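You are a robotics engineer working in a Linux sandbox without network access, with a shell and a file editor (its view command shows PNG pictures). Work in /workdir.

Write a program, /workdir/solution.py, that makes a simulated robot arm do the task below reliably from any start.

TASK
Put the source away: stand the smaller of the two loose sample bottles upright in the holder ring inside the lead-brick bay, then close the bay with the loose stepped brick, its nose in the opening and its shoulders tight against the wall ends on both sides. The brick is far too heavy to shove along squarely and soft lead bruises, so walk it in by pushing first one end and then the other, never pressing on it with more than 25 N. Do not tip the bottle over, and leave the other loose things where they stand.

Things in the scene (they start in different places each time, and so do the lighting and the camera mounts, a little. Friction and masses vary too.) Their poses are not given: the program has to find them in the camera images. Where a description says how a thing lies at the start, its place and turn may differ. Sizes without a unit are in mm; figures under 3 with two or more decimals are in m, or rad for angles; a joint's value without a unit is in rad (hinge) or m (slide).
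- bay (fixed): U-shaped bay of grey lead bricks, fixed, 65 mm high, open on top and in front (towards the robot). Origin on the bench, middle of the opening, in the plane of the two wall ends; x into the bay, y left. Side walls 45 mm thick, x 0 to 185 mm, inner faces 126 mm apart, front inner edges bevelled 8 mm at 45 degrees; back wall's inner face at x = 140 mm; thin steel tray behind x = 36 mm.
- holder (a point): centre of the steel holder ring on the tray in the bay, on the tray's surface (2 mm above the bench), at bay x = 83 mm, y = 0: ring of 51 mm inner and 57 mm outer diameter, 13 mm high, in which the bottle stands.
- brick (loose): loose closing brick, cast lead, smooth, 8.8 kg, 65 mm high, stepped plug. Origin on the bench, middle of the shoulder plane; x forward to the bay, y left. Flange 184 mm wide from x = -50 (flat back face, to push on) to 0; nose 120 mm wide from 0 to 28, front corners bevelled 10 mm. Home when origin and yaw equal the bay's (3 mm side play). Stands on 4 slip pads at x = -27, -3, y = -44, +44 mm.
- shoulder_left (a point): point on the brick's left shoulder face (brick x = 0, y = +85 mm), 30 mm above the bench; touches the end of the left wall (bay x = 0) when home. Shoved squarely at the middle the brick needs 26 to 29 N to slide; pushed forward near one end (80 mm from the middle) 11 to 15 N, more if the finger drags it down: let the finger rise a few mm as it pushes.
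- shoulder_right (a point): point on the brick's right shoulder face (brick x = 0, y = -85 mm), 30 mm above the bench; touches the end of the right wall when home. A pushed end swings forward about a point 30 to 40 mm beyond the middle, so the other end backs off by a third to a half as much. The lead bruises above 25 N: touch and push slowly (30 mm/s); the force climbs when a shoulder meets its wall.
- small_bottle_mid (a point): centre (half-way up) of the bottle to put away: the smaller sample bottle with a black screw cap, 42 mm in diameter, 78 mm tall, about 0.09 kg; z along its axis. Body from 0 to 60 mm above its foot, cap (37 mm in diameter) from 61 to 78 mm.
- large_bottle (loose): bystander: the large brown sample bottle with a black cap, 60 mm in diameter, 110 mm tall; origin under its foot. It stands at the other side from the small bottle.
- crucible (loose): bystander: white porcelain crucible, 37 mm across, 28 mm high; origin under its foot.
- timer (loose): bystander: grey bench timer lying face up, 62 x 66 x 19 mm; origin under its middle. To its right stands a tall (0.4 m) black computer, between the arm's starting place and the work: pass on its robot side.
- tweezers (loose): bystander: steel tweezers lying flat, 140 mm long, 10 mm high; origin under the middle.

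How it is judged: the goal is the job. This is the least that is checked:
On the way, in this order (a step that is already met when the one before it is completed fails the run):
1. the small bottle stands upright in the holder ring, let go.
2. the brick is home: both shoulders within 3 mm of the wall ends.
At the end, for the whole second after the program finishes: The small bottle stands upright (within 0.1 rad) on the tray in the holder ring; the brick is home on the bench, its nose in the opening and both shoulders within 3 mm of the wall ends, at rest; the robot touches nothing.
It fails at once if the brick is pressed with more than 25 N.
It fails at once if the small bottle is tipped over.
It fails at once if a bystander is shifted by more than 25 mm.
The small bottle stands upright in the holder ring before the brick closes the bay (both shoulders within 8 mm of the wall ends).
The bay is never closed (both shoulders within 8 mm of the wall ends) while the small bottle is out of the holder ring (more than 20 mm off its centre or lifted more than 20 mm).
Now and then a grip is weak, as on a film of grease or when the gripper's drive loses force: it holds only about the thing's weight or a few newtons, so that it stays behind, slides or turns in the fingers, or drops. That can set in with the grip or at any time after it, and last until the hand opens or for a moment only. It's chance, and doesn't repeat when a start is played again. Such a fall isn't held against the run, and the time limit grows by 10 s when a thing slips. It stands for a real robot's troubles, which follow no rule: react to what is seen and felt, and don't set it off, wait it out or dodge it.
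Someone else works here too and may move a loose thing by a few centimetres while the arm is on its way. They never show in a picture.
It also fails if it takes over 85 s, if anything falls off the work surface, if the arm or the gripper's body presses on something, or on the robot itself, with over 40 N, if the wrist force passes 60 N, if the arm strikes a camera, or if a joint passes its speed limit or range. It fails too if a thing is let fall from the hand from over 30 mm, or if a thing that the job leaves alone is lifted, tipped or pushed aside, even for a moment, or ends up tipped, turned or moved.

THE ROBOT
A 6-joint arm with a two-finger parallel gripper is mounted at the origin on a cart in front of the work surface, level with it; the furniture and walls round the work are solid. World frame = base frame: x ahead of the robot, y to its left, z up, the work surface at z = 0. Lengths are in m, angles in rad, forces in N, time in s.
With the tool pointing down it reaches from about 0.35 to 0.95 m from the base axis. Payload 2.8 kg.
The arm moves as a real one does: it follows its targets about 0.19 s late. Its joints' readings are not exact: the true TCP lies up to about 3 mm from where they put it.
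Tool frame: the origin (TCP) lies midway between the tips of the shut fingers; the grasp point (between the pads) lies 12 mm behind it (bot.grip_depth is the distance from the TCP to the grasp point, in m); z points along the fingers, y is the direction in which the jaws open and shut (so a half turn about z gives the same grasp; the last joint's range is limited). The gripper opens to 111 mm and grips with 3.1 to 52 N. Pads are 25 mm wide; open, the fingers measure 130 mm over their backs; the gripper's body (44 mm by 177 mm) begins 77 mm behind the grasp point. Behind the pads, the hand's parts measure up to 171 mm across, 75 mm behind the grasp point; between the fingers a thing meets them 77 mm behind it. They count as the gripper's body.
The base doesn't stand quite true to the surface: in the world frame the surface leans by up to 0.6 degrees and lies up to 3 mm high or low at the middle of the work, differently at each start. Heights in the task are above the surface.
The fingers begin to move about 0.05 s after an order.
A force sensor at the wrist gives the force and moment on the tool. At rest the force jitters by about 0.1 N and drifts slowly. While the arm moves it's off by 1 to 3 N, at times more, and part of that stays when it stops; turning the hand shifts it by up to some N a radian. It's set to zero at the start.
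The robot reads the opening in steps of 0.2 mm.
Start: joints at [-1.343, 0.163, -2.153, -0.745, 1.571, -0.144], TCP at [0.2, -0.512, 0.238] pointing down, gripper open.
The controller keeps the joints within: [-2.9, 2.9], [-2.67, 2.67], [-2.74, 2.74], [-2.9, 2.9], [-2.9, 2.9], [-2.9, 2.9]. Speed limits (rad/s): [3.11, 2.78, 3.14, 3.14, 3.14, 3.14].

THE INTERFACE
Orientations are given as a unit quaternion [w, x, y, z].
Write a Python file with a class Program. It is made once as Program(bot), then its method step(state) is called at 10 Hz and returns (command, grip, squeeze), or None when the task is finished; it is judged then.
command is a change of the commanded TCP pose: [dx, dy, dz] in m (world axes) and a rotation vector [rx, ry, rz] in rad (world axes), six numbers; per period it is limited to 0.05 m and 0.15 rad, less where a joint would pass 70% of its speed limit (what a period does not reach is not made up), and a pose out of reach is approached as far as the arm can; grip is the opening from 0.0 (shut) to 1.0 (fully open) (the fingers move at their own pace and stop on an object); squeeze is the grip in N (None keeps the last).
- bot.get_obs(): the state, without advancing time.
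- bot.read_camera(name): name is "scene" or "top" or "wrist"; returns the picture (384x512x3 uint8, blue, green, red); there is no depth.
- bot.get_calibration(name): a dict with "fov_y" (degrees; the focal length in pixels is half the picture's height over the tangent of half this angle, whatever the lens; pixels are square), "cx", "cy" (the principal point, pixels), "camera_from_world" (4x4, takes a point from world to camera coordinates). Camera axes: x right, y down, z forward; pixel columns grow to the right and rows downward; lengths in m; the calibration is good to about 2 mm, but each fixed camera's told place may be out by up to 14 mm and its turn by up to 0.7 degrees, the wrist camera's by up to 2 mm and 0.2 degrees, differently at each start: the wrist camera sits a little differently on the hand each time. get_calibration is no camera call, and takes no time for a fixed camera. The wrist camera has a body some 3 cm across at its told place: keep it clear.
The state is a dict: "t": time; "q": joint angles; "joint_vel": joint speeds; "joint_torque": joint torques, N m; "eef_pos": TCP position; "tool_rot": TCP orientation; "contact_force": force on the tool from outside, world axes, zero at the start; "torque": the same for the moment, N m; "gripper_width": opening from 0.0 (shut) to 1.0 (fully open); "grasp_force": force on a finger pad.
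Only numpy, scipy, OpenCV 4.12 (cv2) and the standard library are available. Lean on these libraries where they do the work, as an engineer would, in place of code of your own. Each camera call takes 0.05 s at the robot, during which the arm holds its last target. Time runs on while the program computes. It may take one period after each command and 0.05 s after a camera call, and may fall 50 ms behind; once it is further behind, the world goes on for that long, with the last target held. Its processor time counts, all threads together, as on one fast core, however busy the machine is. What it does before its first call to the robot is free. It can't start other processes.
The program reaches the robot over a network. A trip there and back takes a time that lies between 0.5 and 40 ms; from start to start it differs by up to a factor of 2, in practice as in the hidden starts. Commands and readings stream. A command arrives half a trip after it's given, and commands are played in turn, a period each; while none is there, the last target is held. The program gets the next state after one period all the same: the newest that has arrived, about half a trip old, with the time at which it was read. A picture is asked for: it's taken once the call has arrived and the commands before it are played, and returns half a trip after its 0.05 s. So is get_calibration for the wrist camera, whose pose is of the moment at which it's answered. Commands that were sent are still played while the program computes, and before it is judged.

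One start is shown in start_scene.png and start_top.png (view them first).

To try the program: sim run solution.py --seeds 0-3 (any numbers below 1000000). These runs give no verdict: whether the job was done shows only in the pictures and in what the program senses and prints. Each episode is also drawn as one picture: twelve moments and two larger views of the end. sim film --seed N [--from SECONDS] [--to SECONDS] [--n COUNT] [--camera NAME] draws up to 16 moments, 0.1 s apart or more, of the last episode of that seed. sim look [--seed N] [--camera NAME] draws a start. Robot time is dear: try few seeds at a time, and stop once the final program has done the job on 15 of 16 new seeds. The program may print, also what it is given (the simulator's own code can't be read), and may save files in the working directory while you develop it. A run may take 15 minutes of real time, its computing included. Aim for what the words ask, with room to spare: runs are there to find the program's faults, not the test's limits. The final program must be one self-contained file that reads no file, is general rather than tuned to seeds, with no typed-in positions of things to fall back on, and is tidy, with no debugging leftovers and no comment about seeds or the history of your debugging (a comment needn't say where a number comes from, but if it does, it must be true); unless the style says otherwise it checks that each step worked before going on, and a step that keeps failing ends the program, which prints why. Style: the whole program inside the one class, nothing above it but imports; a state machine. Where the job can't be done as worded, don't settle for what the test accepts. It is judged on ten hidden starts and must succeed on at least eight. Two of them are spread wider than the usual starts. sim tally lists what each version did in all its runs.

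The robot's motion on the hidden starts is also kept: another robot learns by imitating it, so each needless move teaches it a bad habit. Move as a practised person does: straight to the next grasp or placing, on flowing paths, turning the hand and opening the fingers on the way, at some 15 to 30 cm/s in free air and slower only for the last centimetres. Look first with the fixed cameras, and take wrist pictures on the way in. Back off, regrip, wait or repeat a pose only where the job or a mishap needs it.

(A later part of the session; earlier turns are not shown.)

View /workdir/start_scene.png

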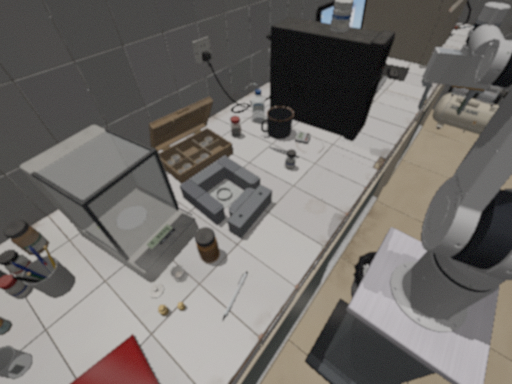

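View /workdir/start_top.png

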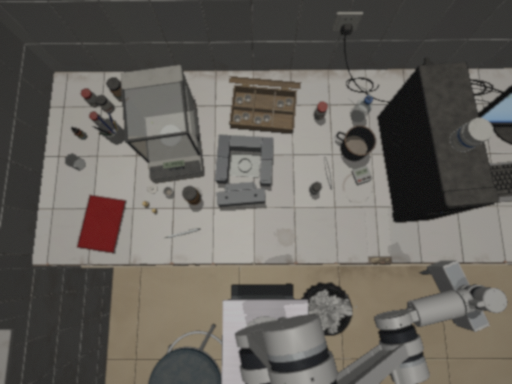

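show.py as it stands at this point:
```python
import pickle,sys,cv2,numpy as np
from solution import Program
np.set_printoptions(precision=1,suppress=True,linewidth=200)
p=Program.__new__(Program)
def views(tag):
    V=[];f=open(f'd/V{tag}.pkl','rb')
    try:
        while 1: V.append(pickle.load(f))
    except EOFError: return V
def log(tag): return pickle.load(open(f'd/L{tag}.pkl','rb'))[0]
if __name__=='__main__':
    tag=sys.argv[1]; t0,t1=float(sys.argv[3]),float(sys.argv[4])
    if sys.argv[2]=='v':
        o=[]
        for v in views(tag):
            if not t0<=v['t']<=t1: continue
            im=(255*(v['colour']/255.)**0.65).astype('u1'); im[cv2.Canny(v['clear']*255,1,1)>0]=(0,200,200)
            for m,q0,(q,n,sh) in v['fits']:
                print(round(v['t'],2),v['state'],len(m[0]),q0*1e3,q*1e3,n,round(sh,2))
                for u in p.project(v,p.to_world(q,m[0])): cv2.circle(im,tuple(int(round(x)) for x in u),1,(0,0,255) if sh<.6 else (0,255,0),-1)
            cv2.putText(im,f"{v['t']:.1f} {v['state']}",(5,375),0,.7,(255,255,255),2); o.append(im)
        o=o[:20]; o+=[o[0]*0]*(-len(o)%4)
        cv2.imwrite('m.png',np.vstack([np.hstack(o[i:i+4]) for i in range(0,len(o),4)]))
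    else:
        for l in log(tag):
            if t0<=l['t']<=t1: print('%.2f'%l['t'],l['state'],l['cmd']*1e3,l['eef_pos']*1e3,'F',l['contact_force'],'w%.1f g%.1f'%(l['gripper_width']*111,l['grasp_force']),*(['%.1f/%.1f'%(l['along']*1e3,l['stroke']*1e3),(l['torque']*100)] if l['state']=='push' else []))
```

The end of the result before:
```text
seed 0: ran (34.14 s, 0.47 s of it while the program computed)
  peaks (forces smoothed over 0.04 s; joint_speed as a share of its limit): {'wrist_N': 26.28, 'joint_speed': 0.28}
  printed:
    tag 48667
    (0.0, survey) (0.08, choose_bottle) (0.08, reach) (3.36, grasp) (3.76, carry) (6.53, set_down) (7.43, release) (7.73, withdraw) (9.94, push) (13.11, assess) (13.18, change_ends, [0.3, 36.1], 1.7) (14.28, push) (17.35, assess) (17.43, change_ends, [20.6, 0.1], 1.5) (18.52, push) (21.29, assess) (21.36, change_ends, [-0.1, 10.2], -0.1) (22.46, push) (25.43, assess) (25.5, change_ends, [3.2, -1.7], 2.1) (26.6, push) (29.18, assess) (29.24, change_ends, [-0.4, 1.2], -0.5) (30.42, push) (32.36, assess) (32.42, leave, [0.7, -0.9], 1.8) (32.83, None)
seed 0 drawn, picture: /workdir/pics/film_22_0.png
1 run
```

```bash
cd /workdir; python3 show.py 48667 l 0 22 | cut -c1-170
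```

```bash
cd /workdir; python3 show.py 48667 l 22 33 | cut -c1-170;python3 show.py 48667 v 1 33
```

View /workdir/m.png

View /workdir/pics/film_22_0.png

```text
0.01 reach [  203.6  -507.9   236.7 -1192.7] [ 199.7 -512.   237.8] F [-0.2 -0.   0.1] w111.0 g0.0
0.45 reach [  211.5  -499.6   234.2 -1180.3] [ 199.7 -512.   237.8] F [ 0.1 -0.   0.1] w109.7 g0.0
0.55 reach [  223.3  -487.1   230.6 -1161.6] [ 200.  -511.9  237.8] F [-0.6 -0.1 -0.6] w99.7 g0.0
0.65 reach [  239.3  -470.8   225.8 -1136.8] [ 204.3 -508.9  236.8] F [-0.9  0.5  0.5] w87.5 g0.0
0.75 reach [  258.5  -452.3   220.1 -1107.7] [ 213.1 -498.9  233.1] F [-2.6 -1.5  0.9] w75.8 g0.0
0.85 reach [  278.6  -434.8   214.5 -1078.7] [ 226.1 -485.6  229.9] F [-0.2 -1.9  0.3] w72.5 g0.0
0.95 reach [  299.5  -418.2   208.9 -1049.7] [ 242.4 -469.8  225.9] F [-1.3 -1.5 -1.1] w72.1 g0.0
1.05 reach [  321.1  -402.6   203.2 -1020.9] [ 260.9 -452.8  221. ] F [-0.3  0.2  0.3] w72.1 g0.0
1.15 reach [ 343.6 -388.1  197.7 -992.3] [ 280.9 -435.9  217.3] F [ 0.6  0.2 -0.4] w72.1 g0.0
1.25 reach [ 366.7 -374.7  192.2 -964. ] [ 302.  -420.1  214.7] F [-0.9  0.3  0.3] w72.1 g0.0
1.35 reach [ 390.5 -362.4  186.7 -936. ] [ 323.8 -404.8  209.8] F [-1.2  1.7 -2.4] w72.1 g0.0
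1.45 reach [ 414.9 -351.3  181.4 -908.4] [ 345.5 -389.3  202.9] F [-0.3 -1.9  0.1] w72.1 g0.0
1.55 reach [ 439.8 -341.4  176.1 -881.2] [ 366.4 -373.   194.2] F [-0.9  1.7 -0.1] w72.1 g0.0
1.65 reach [ 465.2 -332.6  170.9 -854.5] [ 389.9 -360.8  188.8] F [0.1 1.4 1.7] w72.1 g0.0
1.75 reach [ 488.7 -328.   165.5 -828.4] [ 414.2 -350.   183.6] F [-0.5  1.5 -0.6] w72.1 g0.0
1.92 reach [ 513.5 -323.1  160.4 -802.7] [ 451.  -334.9  174.7] F [1.2 0.4 0.2] w72.1 g0.0
2.02 reach [ 537.  -318.   155.1 -779.2] [ 468.7 -331.   172. ] F [-0.7 -0.2  0.2] w72.1 g0.0
2.12 reach [ 554.1 -313.7  145.6 -762.5] [ 490.9 -328.   169.7] F [-1.5 -0.4  1.5] w72.1 g0.0
2.22 reach [ 566.3 -311.2  128.9 -751.3] [ 514.9 -324.   165.6] F [-1.9 -1.2  0.9] w72.1 g0.0
2.39 reach [ 570.4 -310.2  109.  -747.3] [ 545.9 -315.6  152.2] F [-0.5 -0.4 -0.9] w72.1 g0.0
2.49 reach [ 570.6 -310.1   92.4 -747.1] [ 554.9 -312.6  142.8] F [-1.6  0.2 -0.9] w72.1 g0.0
2.59 reach [ 570.6 -310.1   79.4 -747.1] [ 563.6 -311.2  129.6] F [-1.  -0.2  0.8] w72.1 g0.0
2.69 reach [ 571.8 -309.    65.3 -747.1] [ 567.4 -309.7  111. ] F [-0.8  0.2 -0.4] w72.1 g0.0
2.86 reach [ 572.  -308.8   52.1 -747.1] [ 568.7 -309.    85.9] F [-0.4 -0.5 -0.3] w72.1 g0.0
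2.96 reach [ 572.  -308.8   39.2 -747.1] [ 570.3 -309.4   77.7] F [-0.7  0.4  0.8] w72.1 g0.0
3.06 reach [ 572.  -308.8   32.4 -747.1] [ 572.2 -309.8   67.4] F [0.3 0.1 1.6] w72.1 g0.0
3.16 reach [ 572.  -308.8   31.9 -747.1] [ 572.3 -309.3   53.2] F [-0.8 -0.1 -0.9] w72.1 g0.0
3.26 reach [ 572.  -308.8   31.9 -747.1] [ 571.4 -308.6   40.1] F [ 0.5  0.3 -0.2] w72.1 g0.0
3.36 grasp [ 572.  -308.8   31.9 -747.1] [ 570.9 -308.3   33. ] F [-0.6 -0.6 -0.9] w72.1 g0.0
3.46 grasp [ 572.  -308.8   31.9 -747.1] [ 571.7 -308.7   32.3] F [-0.6  0.3  0.2] w70.5 g0.0
3.56 grasp [ 572.  -308.8   31.9 -747.1] [ 572.3 -309.2   33. ] F [-0.5  0.   0. ] w60.6 g0.0
3.66 grasp [ 572.  -308.8   31.9 -747.1] [ 572.4 -309.3   33.1] F [-0.6  0.1 -0.2] w48.6 g0.0
3.76 carry [ 572.  -308.8   37.9 -747.1] [ 572.4 -309.3   33.2] F [-0.5  0.3 -0.5] w40.7 g25.0
3.86 carry [ 572.  -308.8   49.9 -747.1] [ 572.5 -309.3   33.2] F [-0.6  0.2 -0.3] w40.7 g25.0
3.96 carry [ 572.  -308.8   67.9 -747.1] [ 572.4 -309.3   33.2] F [-0.8  0.5 -2.1] w40.7 g25.0
4.06 carry [ 572.  -308.8   87.9 -747.1] [ 571.9 -309.    37.1] F [-0.4  0.  -1.3] w40.7 g25.0
4.16 carry [ 572.3 -306.9  106.5 -743.1] [ 572.6 -309.5   50.8] F [-0.  -2.7 -2.3] w40.7 g25.0
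4.26 carry [ 573.5 -298.1  118.6 -724.6] [ 573.7 -310.2   70.3] F [ 0.2 -1.3  0.2] w40.7 g25.0
4.36 carry [ 575.3 -284.3  122.7 -695.8] [ 573.8 -309.6   89.7] F [-0.8 -0.4 -2.1] w40.7 g25.0
4.53 carry [ 577.2 -270.   122.9 -665.6] [ 576.7 -303.5  117.4] F [ 0.2  1.  -1. ] w40.7 g25.0
4.63 carry [ 579.8 -250.2  122.9 -624.1] [ 577.8 -296.8  122.8] F [ 0.5 -0.4 -0.7] w40.7 g25.0
4.73 carry [ 583.1 -225.   122.9 -571.2] [ 577.3 -283.8  122.6] F [ 0.5 -1.3  0.2] w40.7 g25.0
4.83 carry [ 586.5 -199.7  122.9 -518.2] [ 577.7 -266.8  121.4] F [-0.2 -0.8 -1.8] w40.7 g25.0
4.93 carry [ 589.8 -174.5  122.9 -465.2] [ 579.1 -245.6  120.5] F [ 0.8  1.3 -0.4] w40.7 g25.0
5.03 carry [ 593.2 -149.3  122.9 -412.2] [ 582.6 -222.1  121.1] F [ 0.4 -0.9 -2. ] w40.7 g25.0
5.13 carry [ 596.5 -124.   122.9 -359.2] [ 585.9 -197.4  121.2] F [-3.  -0.9 -3.6] w40.7 g25.0
5.23 carry [ 599.9  -98.8  122.9 -306.2] [ 589.2 -172.4  121.3] F [ 0.2 -2.  -1.3] w40.7 g25.0
5.33 carry [ 603.2  -73.5  122.9 -253.2] [ 592.5 -147.3  121.3] F [-0.2 -0.5 -1.8] w40.7 g25.0
5.43 carry [ 606.   -52.8  122.9 -209.6] [ 595.8 -122.1  121.3] F [-0.8 -0.1 -1.3] w40.7 g25.0
5.53 carry [ 608.   -37.4  122.6 -177.3] [599.1 -97.1 121.4] F [ 0.  -0.5  0.4] w40.7 g25.0
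5.63 carry [ 604.3  -26.3  119.8 -153. ] [602.  -73.4 121.3] F [-2.2  1.2 -1. ] w40.7 g25.0
5.86 carry [ 602.6  -15.3  108.8 -129.5] [605.9 -40.5 122.1] F [-0.4 -0.3 -1. ] w40.7 g25.0
5.96 carry [ 601.2  -12.    93.2 -122.2] [607.1 -35.  123.1] F [ 0.5 -0.4 -0.4] w40.7 g25.0
6.06 carry [ 600.8  -11.9   79.8 -121.8] [606.5 -26.5 121.8] F [0.1 0.1 0. ] w40.7 g25.0
6.16 carry [ 600.7  -11.8   66.1 -120.3] [605.3 -18.5 112.5] F [-1.5  0.4  0.4] w40.7 g25.0
6.33 carry [ 600.7  -11.8   57.2 -120.2] [601.5 -13.   87.6] F [-1.8 -0.7 -0.5] w40.7 g25.0
6.43 carry [ 600.7  -11.8   55.2 -120.2] [601.9 -12.8  78.9] F [-1.4 -0.2 -1. ] w40.7 g25.0
6.53 set_down [ 600.7  -11.8   51.2 -120.2] [601.8 -12.7  68.8] F [-1.8 -1.3 -0.6] w40.7 g25.0
6.63 set_down [ 600.7  -11.8   47.2 -120.2] [600.4 -12.5  59.4] F [-0.9 -0.  -1.5] w40.7 g25.0
6.73 set_down [ 600.7  -11.8   43.6 -120.2] [600.3 -12.4  54.8] F [-0.6 -0.3 -0.8] w40.7 g25.0
6.83 set_down [ 600.7  -11.8   41.1 -120.2] [600.8 -12.4  52. ] F [-0.5 -0.3 -0.5] w40.7 g25.0
6.93 set_down [ 600.7  -11.8   39.3 -120.2] [600.6 -12.3  48.3] F [-0.6  0.2 -0.1] w40.7 g25.0
7.03 set_down [ 600.7  -11.8   38.1 -120.2] [600.  -12.2  44.2] F [-0.1 -1.  -0.9] w40.7 g25.0
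7.13 set_down [ 600.7  -11.8   36.9 -120.2] [599.6 -12.2  41.1] F [-1.1  0.3 -0.3] w40.7 g25.0
7.23 set_down [ 600.7  -11.8   35.7 -120.2] [599.4 -12.1  39.3] F [-0.4  0.6 -1. ] w40.7 g25.0
7.33 set_down [ 600.7  -11.8   34.5 -120.2] [599.4 -12.1  38. ] F [-0.3 -0.2 -1.1] w40.7 g25.0
7.43 release [ 600.7  -11.8   36.9 -120.2] [599.5 -12.1  36.9] F [-1.8  0.1  5.9] w40.7 g25.0
7.53 release [ 600.7  -11.8   36.9 -120.2] [599.8 -12.2  36.4] F [-1.1  0.1 -1.5] w42.2 g0.0
7.63 release [ 600.7  -11.8   36.9 -120.2] [599.6 -12.1  35.8] F [-0.3  0.1 -0.2] w52.2 g0.0
7.73 withdraw [ 600.7  -11.8   42.9 -120.2] [599.6 -12.1  35.8] F [-0.2  0.2  0. ] w60.6 g0.0
7.83 withdraw [ 600.7  -11.8   54.9 -120.2] [600.4 -12.3  36.3] F [-0.3  0.2  0.2] w61.9 g0.0
7.93 withdraw [ 600.7  -11.8   72.9 -120.2] [599.4 -12.   36. ] F [-0.4  0.9 -0.5] w61.9 g0.0
8.03 withdraw [ 599.7  -11.3   90.5 -120.2] [599.2 -11.9  42.1] F [-0.7 -0.7 -1.5] w61.9 g0.0
8.13 withdraw [ 592.5   -7.7  101.  -120.2] [600.5 -12.1  56.4] F [-1.2 -0.6 -0.7] w61.9 g0.0
8.23 withdraw [ 580.7   -1.8  103.9 -120.2] [601.7 -12.3  74.6] F [-0.9  0.1  0.8] w61.9 g0.0
8.40 withdraw [ 563.1    7.1  103.9 -120.2] [601.3 -10.3 101.4] F [-0.1 -0.6  2. ] w61.9 g0.0
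8.50 withdraw [ 540.2   18.6  103.9 -120.2] [592.7  -6.8 104.4] F [ 0.3 -0.2  0.8] w61.9 g0.0
8.60 withdraw [ 515.1   31.1  103.9 -120.2] [576.1  -0.1 101.2] F [ 0.2 -1.4 -1.5] w61.9 g0.0
8.70 withdraw [ 490.1   43.7  103.9 -120.2] [558.3   8.7 101.1] F [-0.2 -1.9  0.5] w61.9 g0.0
8.80 withdraw [ 465.1   56.2  103.9 -120.2] [536.7  19.8 101.5] F [ 0.8  0.2 -0.9] w60.6 g0.0
8.90 withdraw [ 442.5   67.5  103.9 -120.2] [513.   31.9 101.9] F [-0.2 -1.6 -0.6] w50.6 g0.0
9.00 withdraw [ 428.6   76.2  104.6 -120. ] [488.5  44.3 102.2] F [-0.8 -1.7  1.5] w38.7 g0.0
9.17 withdraw [ 417.6   82.7   99.4 -119.9] [453.2  62.1 102.6] F [-0.6 -0.3 -0.5] w18.1 g0.0
9.27 withdraw [ 411.3   86.2   86.1 -119.9] [440.6  69.  103. ] F [ 0.6 -0.4  0. ] w5.7 g0.0
9.37 withdraw [ 410.3   86.7   70.2 -119.9] [429.3  76.  102.7] F [-0.7  0.2 -0. ] w0.7 g0.0
9.47 withdraw [ 410.3   86.7   55.2 -119.9] [422.5  81.6 100.8] F [-0.6 -0.8  1.3] w0.4 g0.0
9.57 withdraw [ 411.4   86.1   40.2 -119.9] [417.7  84.9  89.9] F [-0.1 -0.5  0.8] w0.4 g0.0
9.74 withdraw [ 411.4   86.1   28.9 -119.9] [411.2  86.3  62. ] F [-0.9 -0.2 -1. ] w0.4 g0.0
9.84 withdraw [ 411.4   86.1   24.  -119.9] [411.4  86.3  53.2] F [-0.4  0.3  1.2] w0.4 g0.0
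9.94 push [ 414.2   86.    24.  -119.9] [410.3  86.3  42.5] F [-0.9  0.9 -0.8] w0.4 g0.0 2.8/53.5 [-1.2 -0.4  0. ]
10.11 push [ 417.    86.    24.  -119.9] [406.3  86.3  26.4] F [-0.6 -0.2 -0.6] w0.4 g0.0 5.6/53.5 [0.3 1.5 1.4]
10.21 push [ 419.8   86.    24.  -119.9] [409.3  86.3  24.7] F [-1.5  0.4 -0.6] w0.4 g0.0 8.4/53.5 [-0.5  4.5  2.2]
10.31 push [ 422.6   86.    24.  -119.9] [414.   86.4  25.7] F [-0.7 -0.8 -0.2] w0.4 g0.0 11.2/53.5 [-0.1  4.1 -1.1]
10.41 push [ 425.4   86.    24.  -119.9] [418.4  86.5  26.4] F [-1.2  0.4  0.5] w0.4 g0.0 14.0/53.5 [-1.6  0.2  0.8]
10.51 push [ 428.2   86.    24.  -119.9] [420.   86.5  24.5] F [-0.6 -0.3  0.1] w0.4 g0.0 16.8/53.5 [-2.2  2.5  1.4]
10.61 push [ 431.    85.9   24.  -119.9] [422.2  86.5  23.6] F [-0.6 -0.7 -0.2] w0.4 g0.0 19.6/53.5 [-0.4  4.4  1.6]
10.71 push [ 433.8   86.4   24.6 -119.9] [425.2  86.6  24. ] F [-0.4 -0.6  0.5] w0.4 g0.0 22.4/53.5 [1.3 3.4 1.6]
10.81 push [ 436.5   87.    25.5 -119.9] [428.3  86.6  24.5] F [-1.1 -0.8  0.2] w0.4 g0.0 25.2/53.5 [-1.2 -0.2  1. ]
10.91 push [ 439.3   87.6   26.3 -119.9] [430.8  86.7  24.6] F [-11.2   0.2   5.2] w0.4 g5.9 28.0/53.5 [ 12.  204.2   9.6]
11.01 push [ 442.    88.1   27.2 -119.9] [431.7  86.8  24.4] F [-12.6   4.9   2.9] w0.4 g6.1 30.8/53.5 [ 94.3 214.7  12.9]
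11.11 push [ 444.7   88.7   27.9 -119.9] [434.   87.   24.6] F [-11.2   3.6  -3.6] w0.4 g5.3 33.6/53.5 [ 76.  195.5  10.4]
11.21 push [ 447.5   89.1   28.  -119.9] [436.7  87.   25.2] F [-10.7   3.   -4.7] w0.4 g4.8 36.4/53.5 [ 40.5 185.5   9.5]
11.31 push [ 450.3   89.5   28.  -119.9] [439.6  87.1  26. ] F [-10.8   1.9  -4. ] w0.4 g5.0 39.2/53.5 [ 45.5 192.8   7.5]
11.41 push [ 453.1   89.9   28.  -119.9] [442.2  87.2  26.5] F [-11.4   2.7  -5.1] w0.4 g5.7 42.0/53.5 [ 70.9 214.7  -3.8]
11.51 push [ 455.9   90.1   28.  -119.9] [445.   87.2  26.7] F [-11.9   4.3  -4.5] w0.4 g5.9 44.8/53.5 [ 85.8 216.8  -4. ]
11.61 push [ 458.6   90.3   28.  -119.9] [447.8  87.3  26.8] F [-12.4   5.9  -3.5] w0.4 g6.1 47.6/53.5 [119.5 213.5  -1.9]
11.71 push [ 461.4   90.4   28.  -119.9] [450.6  87.4  26.7] F [-11.8   5.5  -3.3] w0.4 g6.0 50.4/53.5 [111.1 206.7  -3.3]
11.81 push [ 461.8   90.4   28.  -119.9] [453.5  87.4  26.7] F [-11.7   5.1  -3.7] w0.4 g5.9 50.8/53.5 [ 99.7 201.7  -3.5]
11.91 push [ 462.2   90.4   28.  -119.9] [456.3  87.4  26.8] F [-10.2   4.4  -3.9] w0.4 g5.5 51.2/53.5 [ 88.6 189.8  -3.9]
12.01 push [ 462.6   90.5   28.  -119.9] [458.4  87.5  26.9] F [-10.3   3.2  -5.3] w0.4 g5.2 51.6/53.5 [ 72.1 181.3  -3.2]
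12.11 push [ 463.    90.5   28.  -119.9] [459.3  87.5  26.8] F [-10.8   3.7  -4. ] w0.4 g5.5 52.0/53.5 [ 74.6 189.2  -4.7]
12.21 push [ 463.4   90.5   28.  -119.9] [459.8  87.5  26.8] F [-11.2   3.7  -3.5] w0.4 g5.6 52.4/53.5 [ 74.5 192.7  -4.6]
12.31 push [ 463.8   90.5   28.  -119.9] [460.4  87.5  26.8] F [-11.3   3.9  -3.5] w0.4 g5.5 52.8/53.5 [ 74.2 192.4  -4. ]
12.41 push [ 464.2   90.5   28.  -119.9] [460.8  87.5  26.8] F [-11.6   4.1  -3.7] w0.4 g5.5 53.2/53.5 [ 73.2 192.8  -2.8]
12.51 push [ 464.6   90.5   28.  -119.9] [461.2  87.5  26.8] F [-11.1   4.3  -3.7] w0.4 g5.5 53.6/53.5 [ 73.7 191.1  -4.6]
12.61 push [ 465.    90.4   28.  -119.9] [461.6  87.5  26.8] F [-11.1   4.   -3.5] w0.4 g5.5 54.0/53.5 [ 67.5 189.2  -3.7]
12.71 push [ 465.4   90.4   28.  -119.9] [462.   87.5  26.8] F [-11.    3.5  -3.5] w0.4 g5.5 54.4/53.5 [ 69.7 189.6  -5.8]
12.81 push [ 465.8   90.4   28.  -119.9] [462.4  87.5  26.8] F [-11.2   4.1  -3.4] w0.4 g5.7 54.8/53.5 [ 68.  196.   -5.3]
12.91 push [ 466.2   90.4   28.  -119.9] [462.5  87.5  26.8] F [-14.7   4.1  -0.6] w0.4 g7.4 55.2/53.5 [ 74.2 251.6  -7.5]
13.01 push [ 466.6   90.3   28.  -119.9] [462.6  87.5  26.7] F [-17.5   4.4   2.2] w0.4 g8.9 55.6/53.5 [ 79.7 304.3  -9.9]
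13.11 change_ends [ 456.8   88.9   26.6 -119.9] [462.6  87.5  26.6] F [-20.9   5.3   4.8] w0.4 g10.5
13.28 change_ends [ 445.6   85.6   26.4 -119.9] [462.7  87.6  26.5] F [-24.7   5.5   8.1] w0.4 g12.4
13.38 change_ends [ 439.7   75.1   26.1 -119.8] [462.5  87.5  27. ] F [-9.2  3.4 -5.6] w0.4 g4.9
13.48 change_ends [ 434.    57.8   25.7 -119.7] [460.4  87.4  31. ] F [-1.   0.8  0.6] w0.4 g0.0
13.58 change_ends [ 426.5   34.8   25.1 -119.6] [452.4  83.8  31. ] F [-0.6  0.6 -0.2] w0.4 g0.0
13.68 change_ends [ 417.9    8.2   24.5 -119.5] [445.5  73.   30.2] F [0.4 0.9 0. ] w0.4 g0.0
13.78 change_ends [ 410.3  -15.2   23.9 -119.4] [439.2  55.6  29.6] F [-0.7 -0.1  1.2] w0.4 g0.0
13.88 change_ends [ 404.6  -32.9   23.4 -119.3] [432.   32.9  28.9] F [-2.3 -1.4 -0.7] w0.4 g0.0
13.98 change_ends [ 401.5  -45.    23.1 -119.3] [424.1   8.4  27.7] F [-1.9 -0.4  2.8] w0.4 g0.0
14.08 change_ends [ 407.   -50.9   23.  -119.3] [416.8 -13.5  26.7] F [-1.1  0.4  2.3] w0.4 g0.0
14.18 change_ends [ 410.9  -52.2   23.  -119.3] [411.2 -30.8  25.8] F [-1.5  0.2  0.5] w0.4 g0.0
14.28 push [ 413.7  -52.3   23.  -119.3] [409.3 -42.4  25.2] F [-0.2 -0.7  0. ] w0.4 g0.0 2.8/41.8 [-4.4  1.2  1.2]
14.45 push [ 416.4  -52.7   23.1 -119.3] [408.5 -49.4  23.2] F [-0.8 -0.1 -0.5] w0.4 g0.0 5.6/41.8 [ 0.1  2.1 -0.7]
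14.55 push [ 418.5  -54.6   24.  -119.3] [410.4 -50.6  22.4] F [-0.6 -0.1 -0.3] w0.4 g0.0 8.4/41.8 [-1.1  1.9  1.4]
14.65 push [ 420.6  -56.4   24.8 -119.3] [413.4 -51.6  22.8] F [-0.9 -0.4 -0.1] w0.4 g0.0 11.2/41.8 [-2.8  1.7  1.5]
14.75 push [ 422.7  -58.2   25.7 -119.3] [415.2 -52.3  23.2] F [-11.9   4.6   4.5] w0.4 g5.9 14.0/41.8 [ 79.3 191.2  -2. ]
14.85 push [ 424.9  -60.    26.5 -119.3] [416.6 -53.6  23.5] F [-8.4  4.7 -3.3] w0.4 g4.2 16.8/41.8 [ 84.9 136.5  -0.5]
14.95 push [ 427.1  -61.7   27.  -119.3] [418.6 -55.3  24.1] F [-8.8  3.5 -3.8] w0.4 g4.3 19.6/41.8 [ 69.  145.9  -3.1]
15.05 push [ 429.4  -63.4   27.  -119.3] [420.6 -57.2  24.8] F [-9.1  2.9 -3.1] w0.4 g4.3 22.4/41.8 [ 61.9 150.9  -2.2]
15.15 push [ 431.7  -65.    27.  -119.3] [422.8 -58.9  25.6] F [-9.8  3.6 -3.7] w0.4 g4.3 25.2/41.8 [ 58.8 155.3  -3.2]
15.25 push [ 434.   -66.5   27.  -119.3] [425.1 -60.7  26.1] F [-8.5  3.6 -3.4] w0.4 g4.2 28.0/41.8 [ 61.1 153.   -2.1]
15.35 push [ 436.3  -68.1   27.  -119.3] [427.4 -62.3  26.3] F [-8.2  3.3 -3.3] w0.4 g4.2 30.8/41.8 [ 74.  150.8  -1.1]
15.45 push [ 438.7  -69.6   27.  -119.3] [429.7 -63.9  26.3] F [-8.   4.7 -1.9] w0.4 g4.1 33.6/41.8 [ 82.3 147.1   0.1]
15.55 push [ 441.   -71.1   27.  -119.3] [432.1 -65.4  26.3] F [-8.9  3.1 -2.1] w0.4 g4.2 36.4/41.8 [ 76.3 157.2  -0.5]
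15.65 push [ 443.4  -72.5   27.  -119.3] [434.3 -66.9  26.3] F [-8.2  3.1 -1.5] w0.4 g4.4 39.2/41.8 [ 74.6 165.9   3.4]
15.75 push [ 443.8  -72.7   27.  -119.3] [436.6 -68.3  26.3] F [-8.9  4.7 -0.3] w0.4 g4.8 39.6/41.8 [ 89.8 176.9  12. ]
15.85 push [ 444.1  -72.9   27.  -119.3] [439.  -69.8  26.3] F [-9.4  4.6 -0.9] w0.4 g4.5 40.0/41.8 [ 86.5 168.3  14.2]
15.95 push [ 444.5  -73.1   27.  -119.3] [440.6 -70.9  26.3] F [-9.3  4.6 -1.7] w0.4 g4.4 40.4/41.8 [ 76.4 166.8  13.4]
16.05 push [ 444.8  -73.3   27.  -119.3] [441.5 -71.4  26.4] F [-9.7  4.6 -0.8] w0.4 g4.6 40.8/41.8 [ 85.1 169.8  11.1]
16.15 push [ 445.2  -73.5   27.  -119.3] [441.9 -71.6  26.3] F [-9.7  4.8 -0.5] w0.4 g4.6 41.2/41.8 [ 87.3 172.9  13. ]
16.25 push [ 445.5  -73.7   27.  -119.3] [442.3 -71.9  26.3] F [-9.7  4.7 -0.2] w0.4 g4.6 41.6/41.8 [ 90.1 170.2  14.3]
16.35 push [ 445.9  -73.9   27.  -119.3] [442.7 -72.1  26.3] F [-10.    4.7   0.1] w0.4 g4.7 42.0/41.8 [ 85.4 172.1  14. ]
16.45 push [ 446.2  -74.1   27.  -119.3] [443.1 -72.3  26.3] F [-10.3   4.6  -0.1] w0.4 g4.7 42.4/41.8 [ 84.4 172.2  13. ]
16.55 push [ 446.6  -74.2   27.  -119.3] [443.4 -72.4  26.3] F [-10.1   5.   -0.1] w0.4 g4.7 42.8/41.8 [ 85.4 172.5  12.7]
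16.65 push [ 447.   -74.4   27.  -119.3] [443.8 -72.7  26.3] F [-10.    4.7  -0. ] w0.4 g4.7 43.2/41.8 [ 81.5 173.6  13.2]
16.75 push [ 447.3  -74.6   27.  -119.3] [444.1 -72.8  26.3] F [-10.3   4.8  -0.1] w0.4 g4.7 43.6/41.8 [ 79.8 173.2  12.7]
16.85 push [ 447.7  -74.8   27.  -119.3] [444.5 -73.   26.3] F [-10.    4.6   0. ] w0.4 g4.7 44.0/41.8 [ 78.8 173.1  12.5]
16.95 push [ 448.   -74.9   27.  -119.3] [444.8 -73.2  26.3] F [-9.9  4.1 -0.2] w0.4 g4.7 44.4/41.8 [ 77.8 174.2  13.3]
17.05 push [ 448.4  -75.1   27.  -119.3] [445.2 -73.3  26.3] F [-11.7   4.4   1.1] w0.4 g5.6 44.8/41.8 [ 86.  205.7  16.7]
17.15 push [ 448.8  -75.3   27.  -119.3] [445.2 -73.4  26.2] F [-14.9   5.    3.9] w0.4 g7.0 45.2/41.8 [ 95.8 249.6  17.6]
17.25 push [ 449.1  -75.4   27.  -119.3] [445.2 -73.4  26.1] F [-18.1   5.4   6.1] w0.4 g8.5 45.6/41.8 [100.3 300.5  19.2]
17.35 change_ends [ 439.3  -73.    26.  -119.3] [445.2 -73.5  26. ] F [-20.4   5.2   7.6] w0.4 g10.0
17.52 change_ends [ 429.7  -66.3   25.9 -119.3] [445.3 -73.7  25.9] F [-23.    5.7   8.8] w0.4 g11.2
17.62 change_ends [ 427.4  -54.5   25.8 -119.3] [445.1 -73.9  26.5] F [-8.5  0.5 -5.2] w0.4 g4.1
17.73 change_ends [ 427.6  -36.3   25.6 -119.3] [443.2 -73.3  30.3] F [-1.3 -0.1  0.3] w0.4 g0.0
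17.82 change_ends [ 427.8  -12.    25.2 -119.3] [436.  -68.2  29.7] F [ 0.  -1.2  0.3] w0.4 g0.0
17.93 change_ends [ 428.    15.9   24.9 -119.3] [431.1 -54.6  27.6] F [-0.8  0.7  0.4] w0.4 g0.0
18.02 change_ends [ 428.2   41.2   24.5 -119.3] [429.9 -35.3  26.4] F [-2.2 -0.8 -1. ] w0.4 g0.0
18.12 change_ends [ 428.4   60.4   24.3 -119.3] [430.2 -11.6  26.2] F [-1.2 -0.6 -0.9] w0.4 g0.0
18.23 change_ends [ 429.    73.5   24.1 -119.3] [430.1  14.1  25.9] F [-1.5 -2.2 -0.5] w0.4 g0.0
18.32 change_ends [ 435.3   78.3   24.1 -119.3] [428.6  37.7  25.9] F [0.4 0.8 1.6] w0.4 g0.0
18.43 change_ends [ 440.6   78.3   24.1 -119.3] [427.8  56.3  25.7] F [-2.   1.1  1.2] w0.4 g0.0
18.52 push [ 443.1   77.3   24.1 -119.3] [429.1  68.5  23.7] F [-1.2  0.  -0. ] w0.4 g0.0 2.8/26.3 [ 3.8  3.8 -1. ]
18.69 push [ 445.7   76.2   24.1 -119.3] [436.7  75.8  22.8] F [-0.8  0.3 -0.4] w0.4 g0.0 5.6/26.3 [-0.8  0.2  1.7]
18.79 push [ 448.4   76.9   24.8 -119.3] [440.2  76.3  23.9] F [-0.4  0.1  0.5] w0.4 g0.0 8.4/26.3 [-0.9  2.5  1.9]
18.89 push [ 451.    77.8   25.6 -119.3] [443.   76.3  24.4] F [-0.2 -0.1  0. ] w0.4 g0.0 11.2/26.3 [-2.  -0.1 -0.7]
18.99 push [ 453.6   78.7   26.4 -119.3] [445.6  76.3  24.5] F [-0.7 -0.8 -0.5] w0.4 g0.0 14.0/26.3 [-0.8  3.3 -0. ]
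19.09 push [ 456.3   79.6   27.3 -119.3] [446.6  76.4  24.3] F [-13.3   1.4   4.3] w0.4 g6.2 16.8/26.3 [ 41.1 217.1  11.4]
19.19 push [ 459.    80.3   28.  -119.3] [448.6  77.   24.7] F [-10.6  -0.1  -3.4] w0.4 g4.6 19.6/26.3 [ -6.5 172.7   6.9]
19.29 push [ 461.7   81.1   28.1 -119.3] [451.1  77.8  25.2] F [-10.3  -0.3  -4.4] w0.4 g4.5 22.4/26.3 [ -3.9 171.4   8.3]
19.39 push [ 462.1   81.2   28.1 -119.3] [453.7  78.6  26. ] F [-10.    0.1  -4.6] w0.4 g4.5 22.8/26.3 [  0.6 175.4   8.1]
19.49 push [ 462.5   81.3   28.1 -119.3] [456.4  79.4  26.6] F [-9.2  0.1 -4. ] w0.4 g4.5 23.2/26.3 [  4.  174.8   4.7]
19.59 push [ 462.9   81.4   28.1 -119.3] [458.4  79.9  26.9] F [-9.5  0.4 -4. ] w0.4 g4.5 23.6/26.3 [  1.3 182.1   0.3]
19.69 push [ 463.2   81.5   28.1 -119.3] [459.2  80.1  26.9] F [-10.9  -0.5  -1.7] w0.4 g5.2 24.0/26.3 [ -8.8 201.1  -5.4]
19.79 push [ 463.6   81.6   28.1 -119.3] [459.7  80.3  26.9] F [-11.5  -0.3  -0.9] w0.4 g5.3 24.4/26.3 [ -7.  203.4  -8.6]
19.89 push [ 464.    81.7   28.1 -119.3] [460.2  80.4  26.9] F [-11.6  -0.6  -0.8] w0.4 g5.3 24.8/26.3 [ -9.7 204.   -8.6]
19.99 push [ 464.4   81.8   28.1 -119.3] [460.6  80.5  26.9] F [-11.1  -0.6  -0.8] w0.4 g5.3 25.2/26.3 [-10.5 204.6  -8.5]
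20.09 push [ 464.8   81.9   28.1 -119.3] [461.   80.6  26.9] F [-11.2  -0.6  -0.9] w0.4 g5.3 25.6/26.3 [-11.1 201.6  -8. ]
20.19 push [ 465.2   82.    28.1 -119.3] [461.3  80.7  26.9] F [-11.2  -0.6  -0.6] w0.4 g5.2 26.0/26.3 [-11.  202.1  -7.5]
20.29 push [ 465.6   82.1   28.1 -119.3] [461.8  80.8  26.9] F [-11.3  -0.7  -0.9] w0.4 g5.2 26.4/26.3 [-10.9 201.3  -8. ]
20.39 push [ 466.    82.2   28.1 -119.3] [462.2  80.9  26.9] F [-11.2  -0.9  -0.7] w0.4 g5.2 26.8/26.3 [-13.3 199.9  -7.7]
20.49 push [ 466.4   82.3   28.1 -119.3] [462.5  81.   26.9] F [-11.5  -0.9  -1.2] w0.4 g5.2 27.2/26.3 [-11.3 199.3  -7.7]
20.59 push [ 466.7   82.3   28.1 -119.3] [462.9  81.1  26.9] F [-10.8  -0.6  -0.9] w0.4 g5.3 27.6/26.3 [ -8.2 201.1  -9. ]
20.69 push [ 467.1   82.4   28.1 -119.3] [463.3  81.2  26.9] F [-10.9  -0.4  -0.8] w0.4 g5.3 28.0/26.3 [ -4.4 202.7  -8.9]
20.79 push [ 467.5   82.5   28.1 -119.3] [463.7  81.3  26.9] F [-11.4  -0.4  -0.8] w0.4 g5.4 28.4/26.3 [ -1.4 201.1  -8. ]
20.89 push [ 467.9   82.5   28.1 -119.3] [464.1  81.3  26.9] F [-11.4  -0.4  -0.7] w0.4 g5.4 28.8/26.3 [  0.1 203.1  -7.9]
20.99 push [ 468.3   82.6   28.1 -119.3] [464.5  81.4  26.9] F [-11.7  -0.1  -0.6] w0.4 g5.4 29.2/26.3 [  1.9 203.1  -9.2]
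21.09 push [ 468.7   82.7   28.1 -119.3] [464.6  81.5  26.8] F [-15.3  -0.8   2.7] w0.4 g7.3 29.6/26.3 [-12.7 269.7 -14.6]
21.19 push [ 469.1   82.8   28.1 -119.3] [464.7  81.5  26.8] F [-18.7  -1.4   5.7] w0.4 g8.9 30.0/26.3 [-25.1 325.2 -14. ]
21.29 change_ends [ 458.7   82.1   26.7 -119.3] [464.6  81.6  26.7] F [-22.5  -0.9   8.8] w0.4 g10.8
21.46 change_ends [ 448.1   77.3   26.5 -119.2] [464.7  81.7  26.6] F [-24.8  -1.    9.8] w0.4 g11.9
21.56 change_ends [ 443.7   66.1   26.3 -119.2] [464.6  81.7  27.1] F [-7.5  1.5 -4.1] w0.4 g3.4
21.66 change_ends [ 440.5   48.1   25.8 -119.2] [462.2  81.6  31.1] F [-0.5  1.6 -0. ] w0.4 g0.0
21.76 change_ends [ 436.4   24.3   25.3 -119.1] [453.6  76.7  30.5] F [-0.4  1.9  1. ] w0.4 g0.0
21.86 change_ends [ 431.6   -3.3   24.6 -119. ] [446.6  63.8  28.3] F [ 0.4 -0.   1.2] w0.4 g0.0
21.96 change_ends [ 427.3  -27.8   24.1 -119. ] [442.1  45.1  26.9] F [0.1 2.1 0.2] w0.4 g0.0
```

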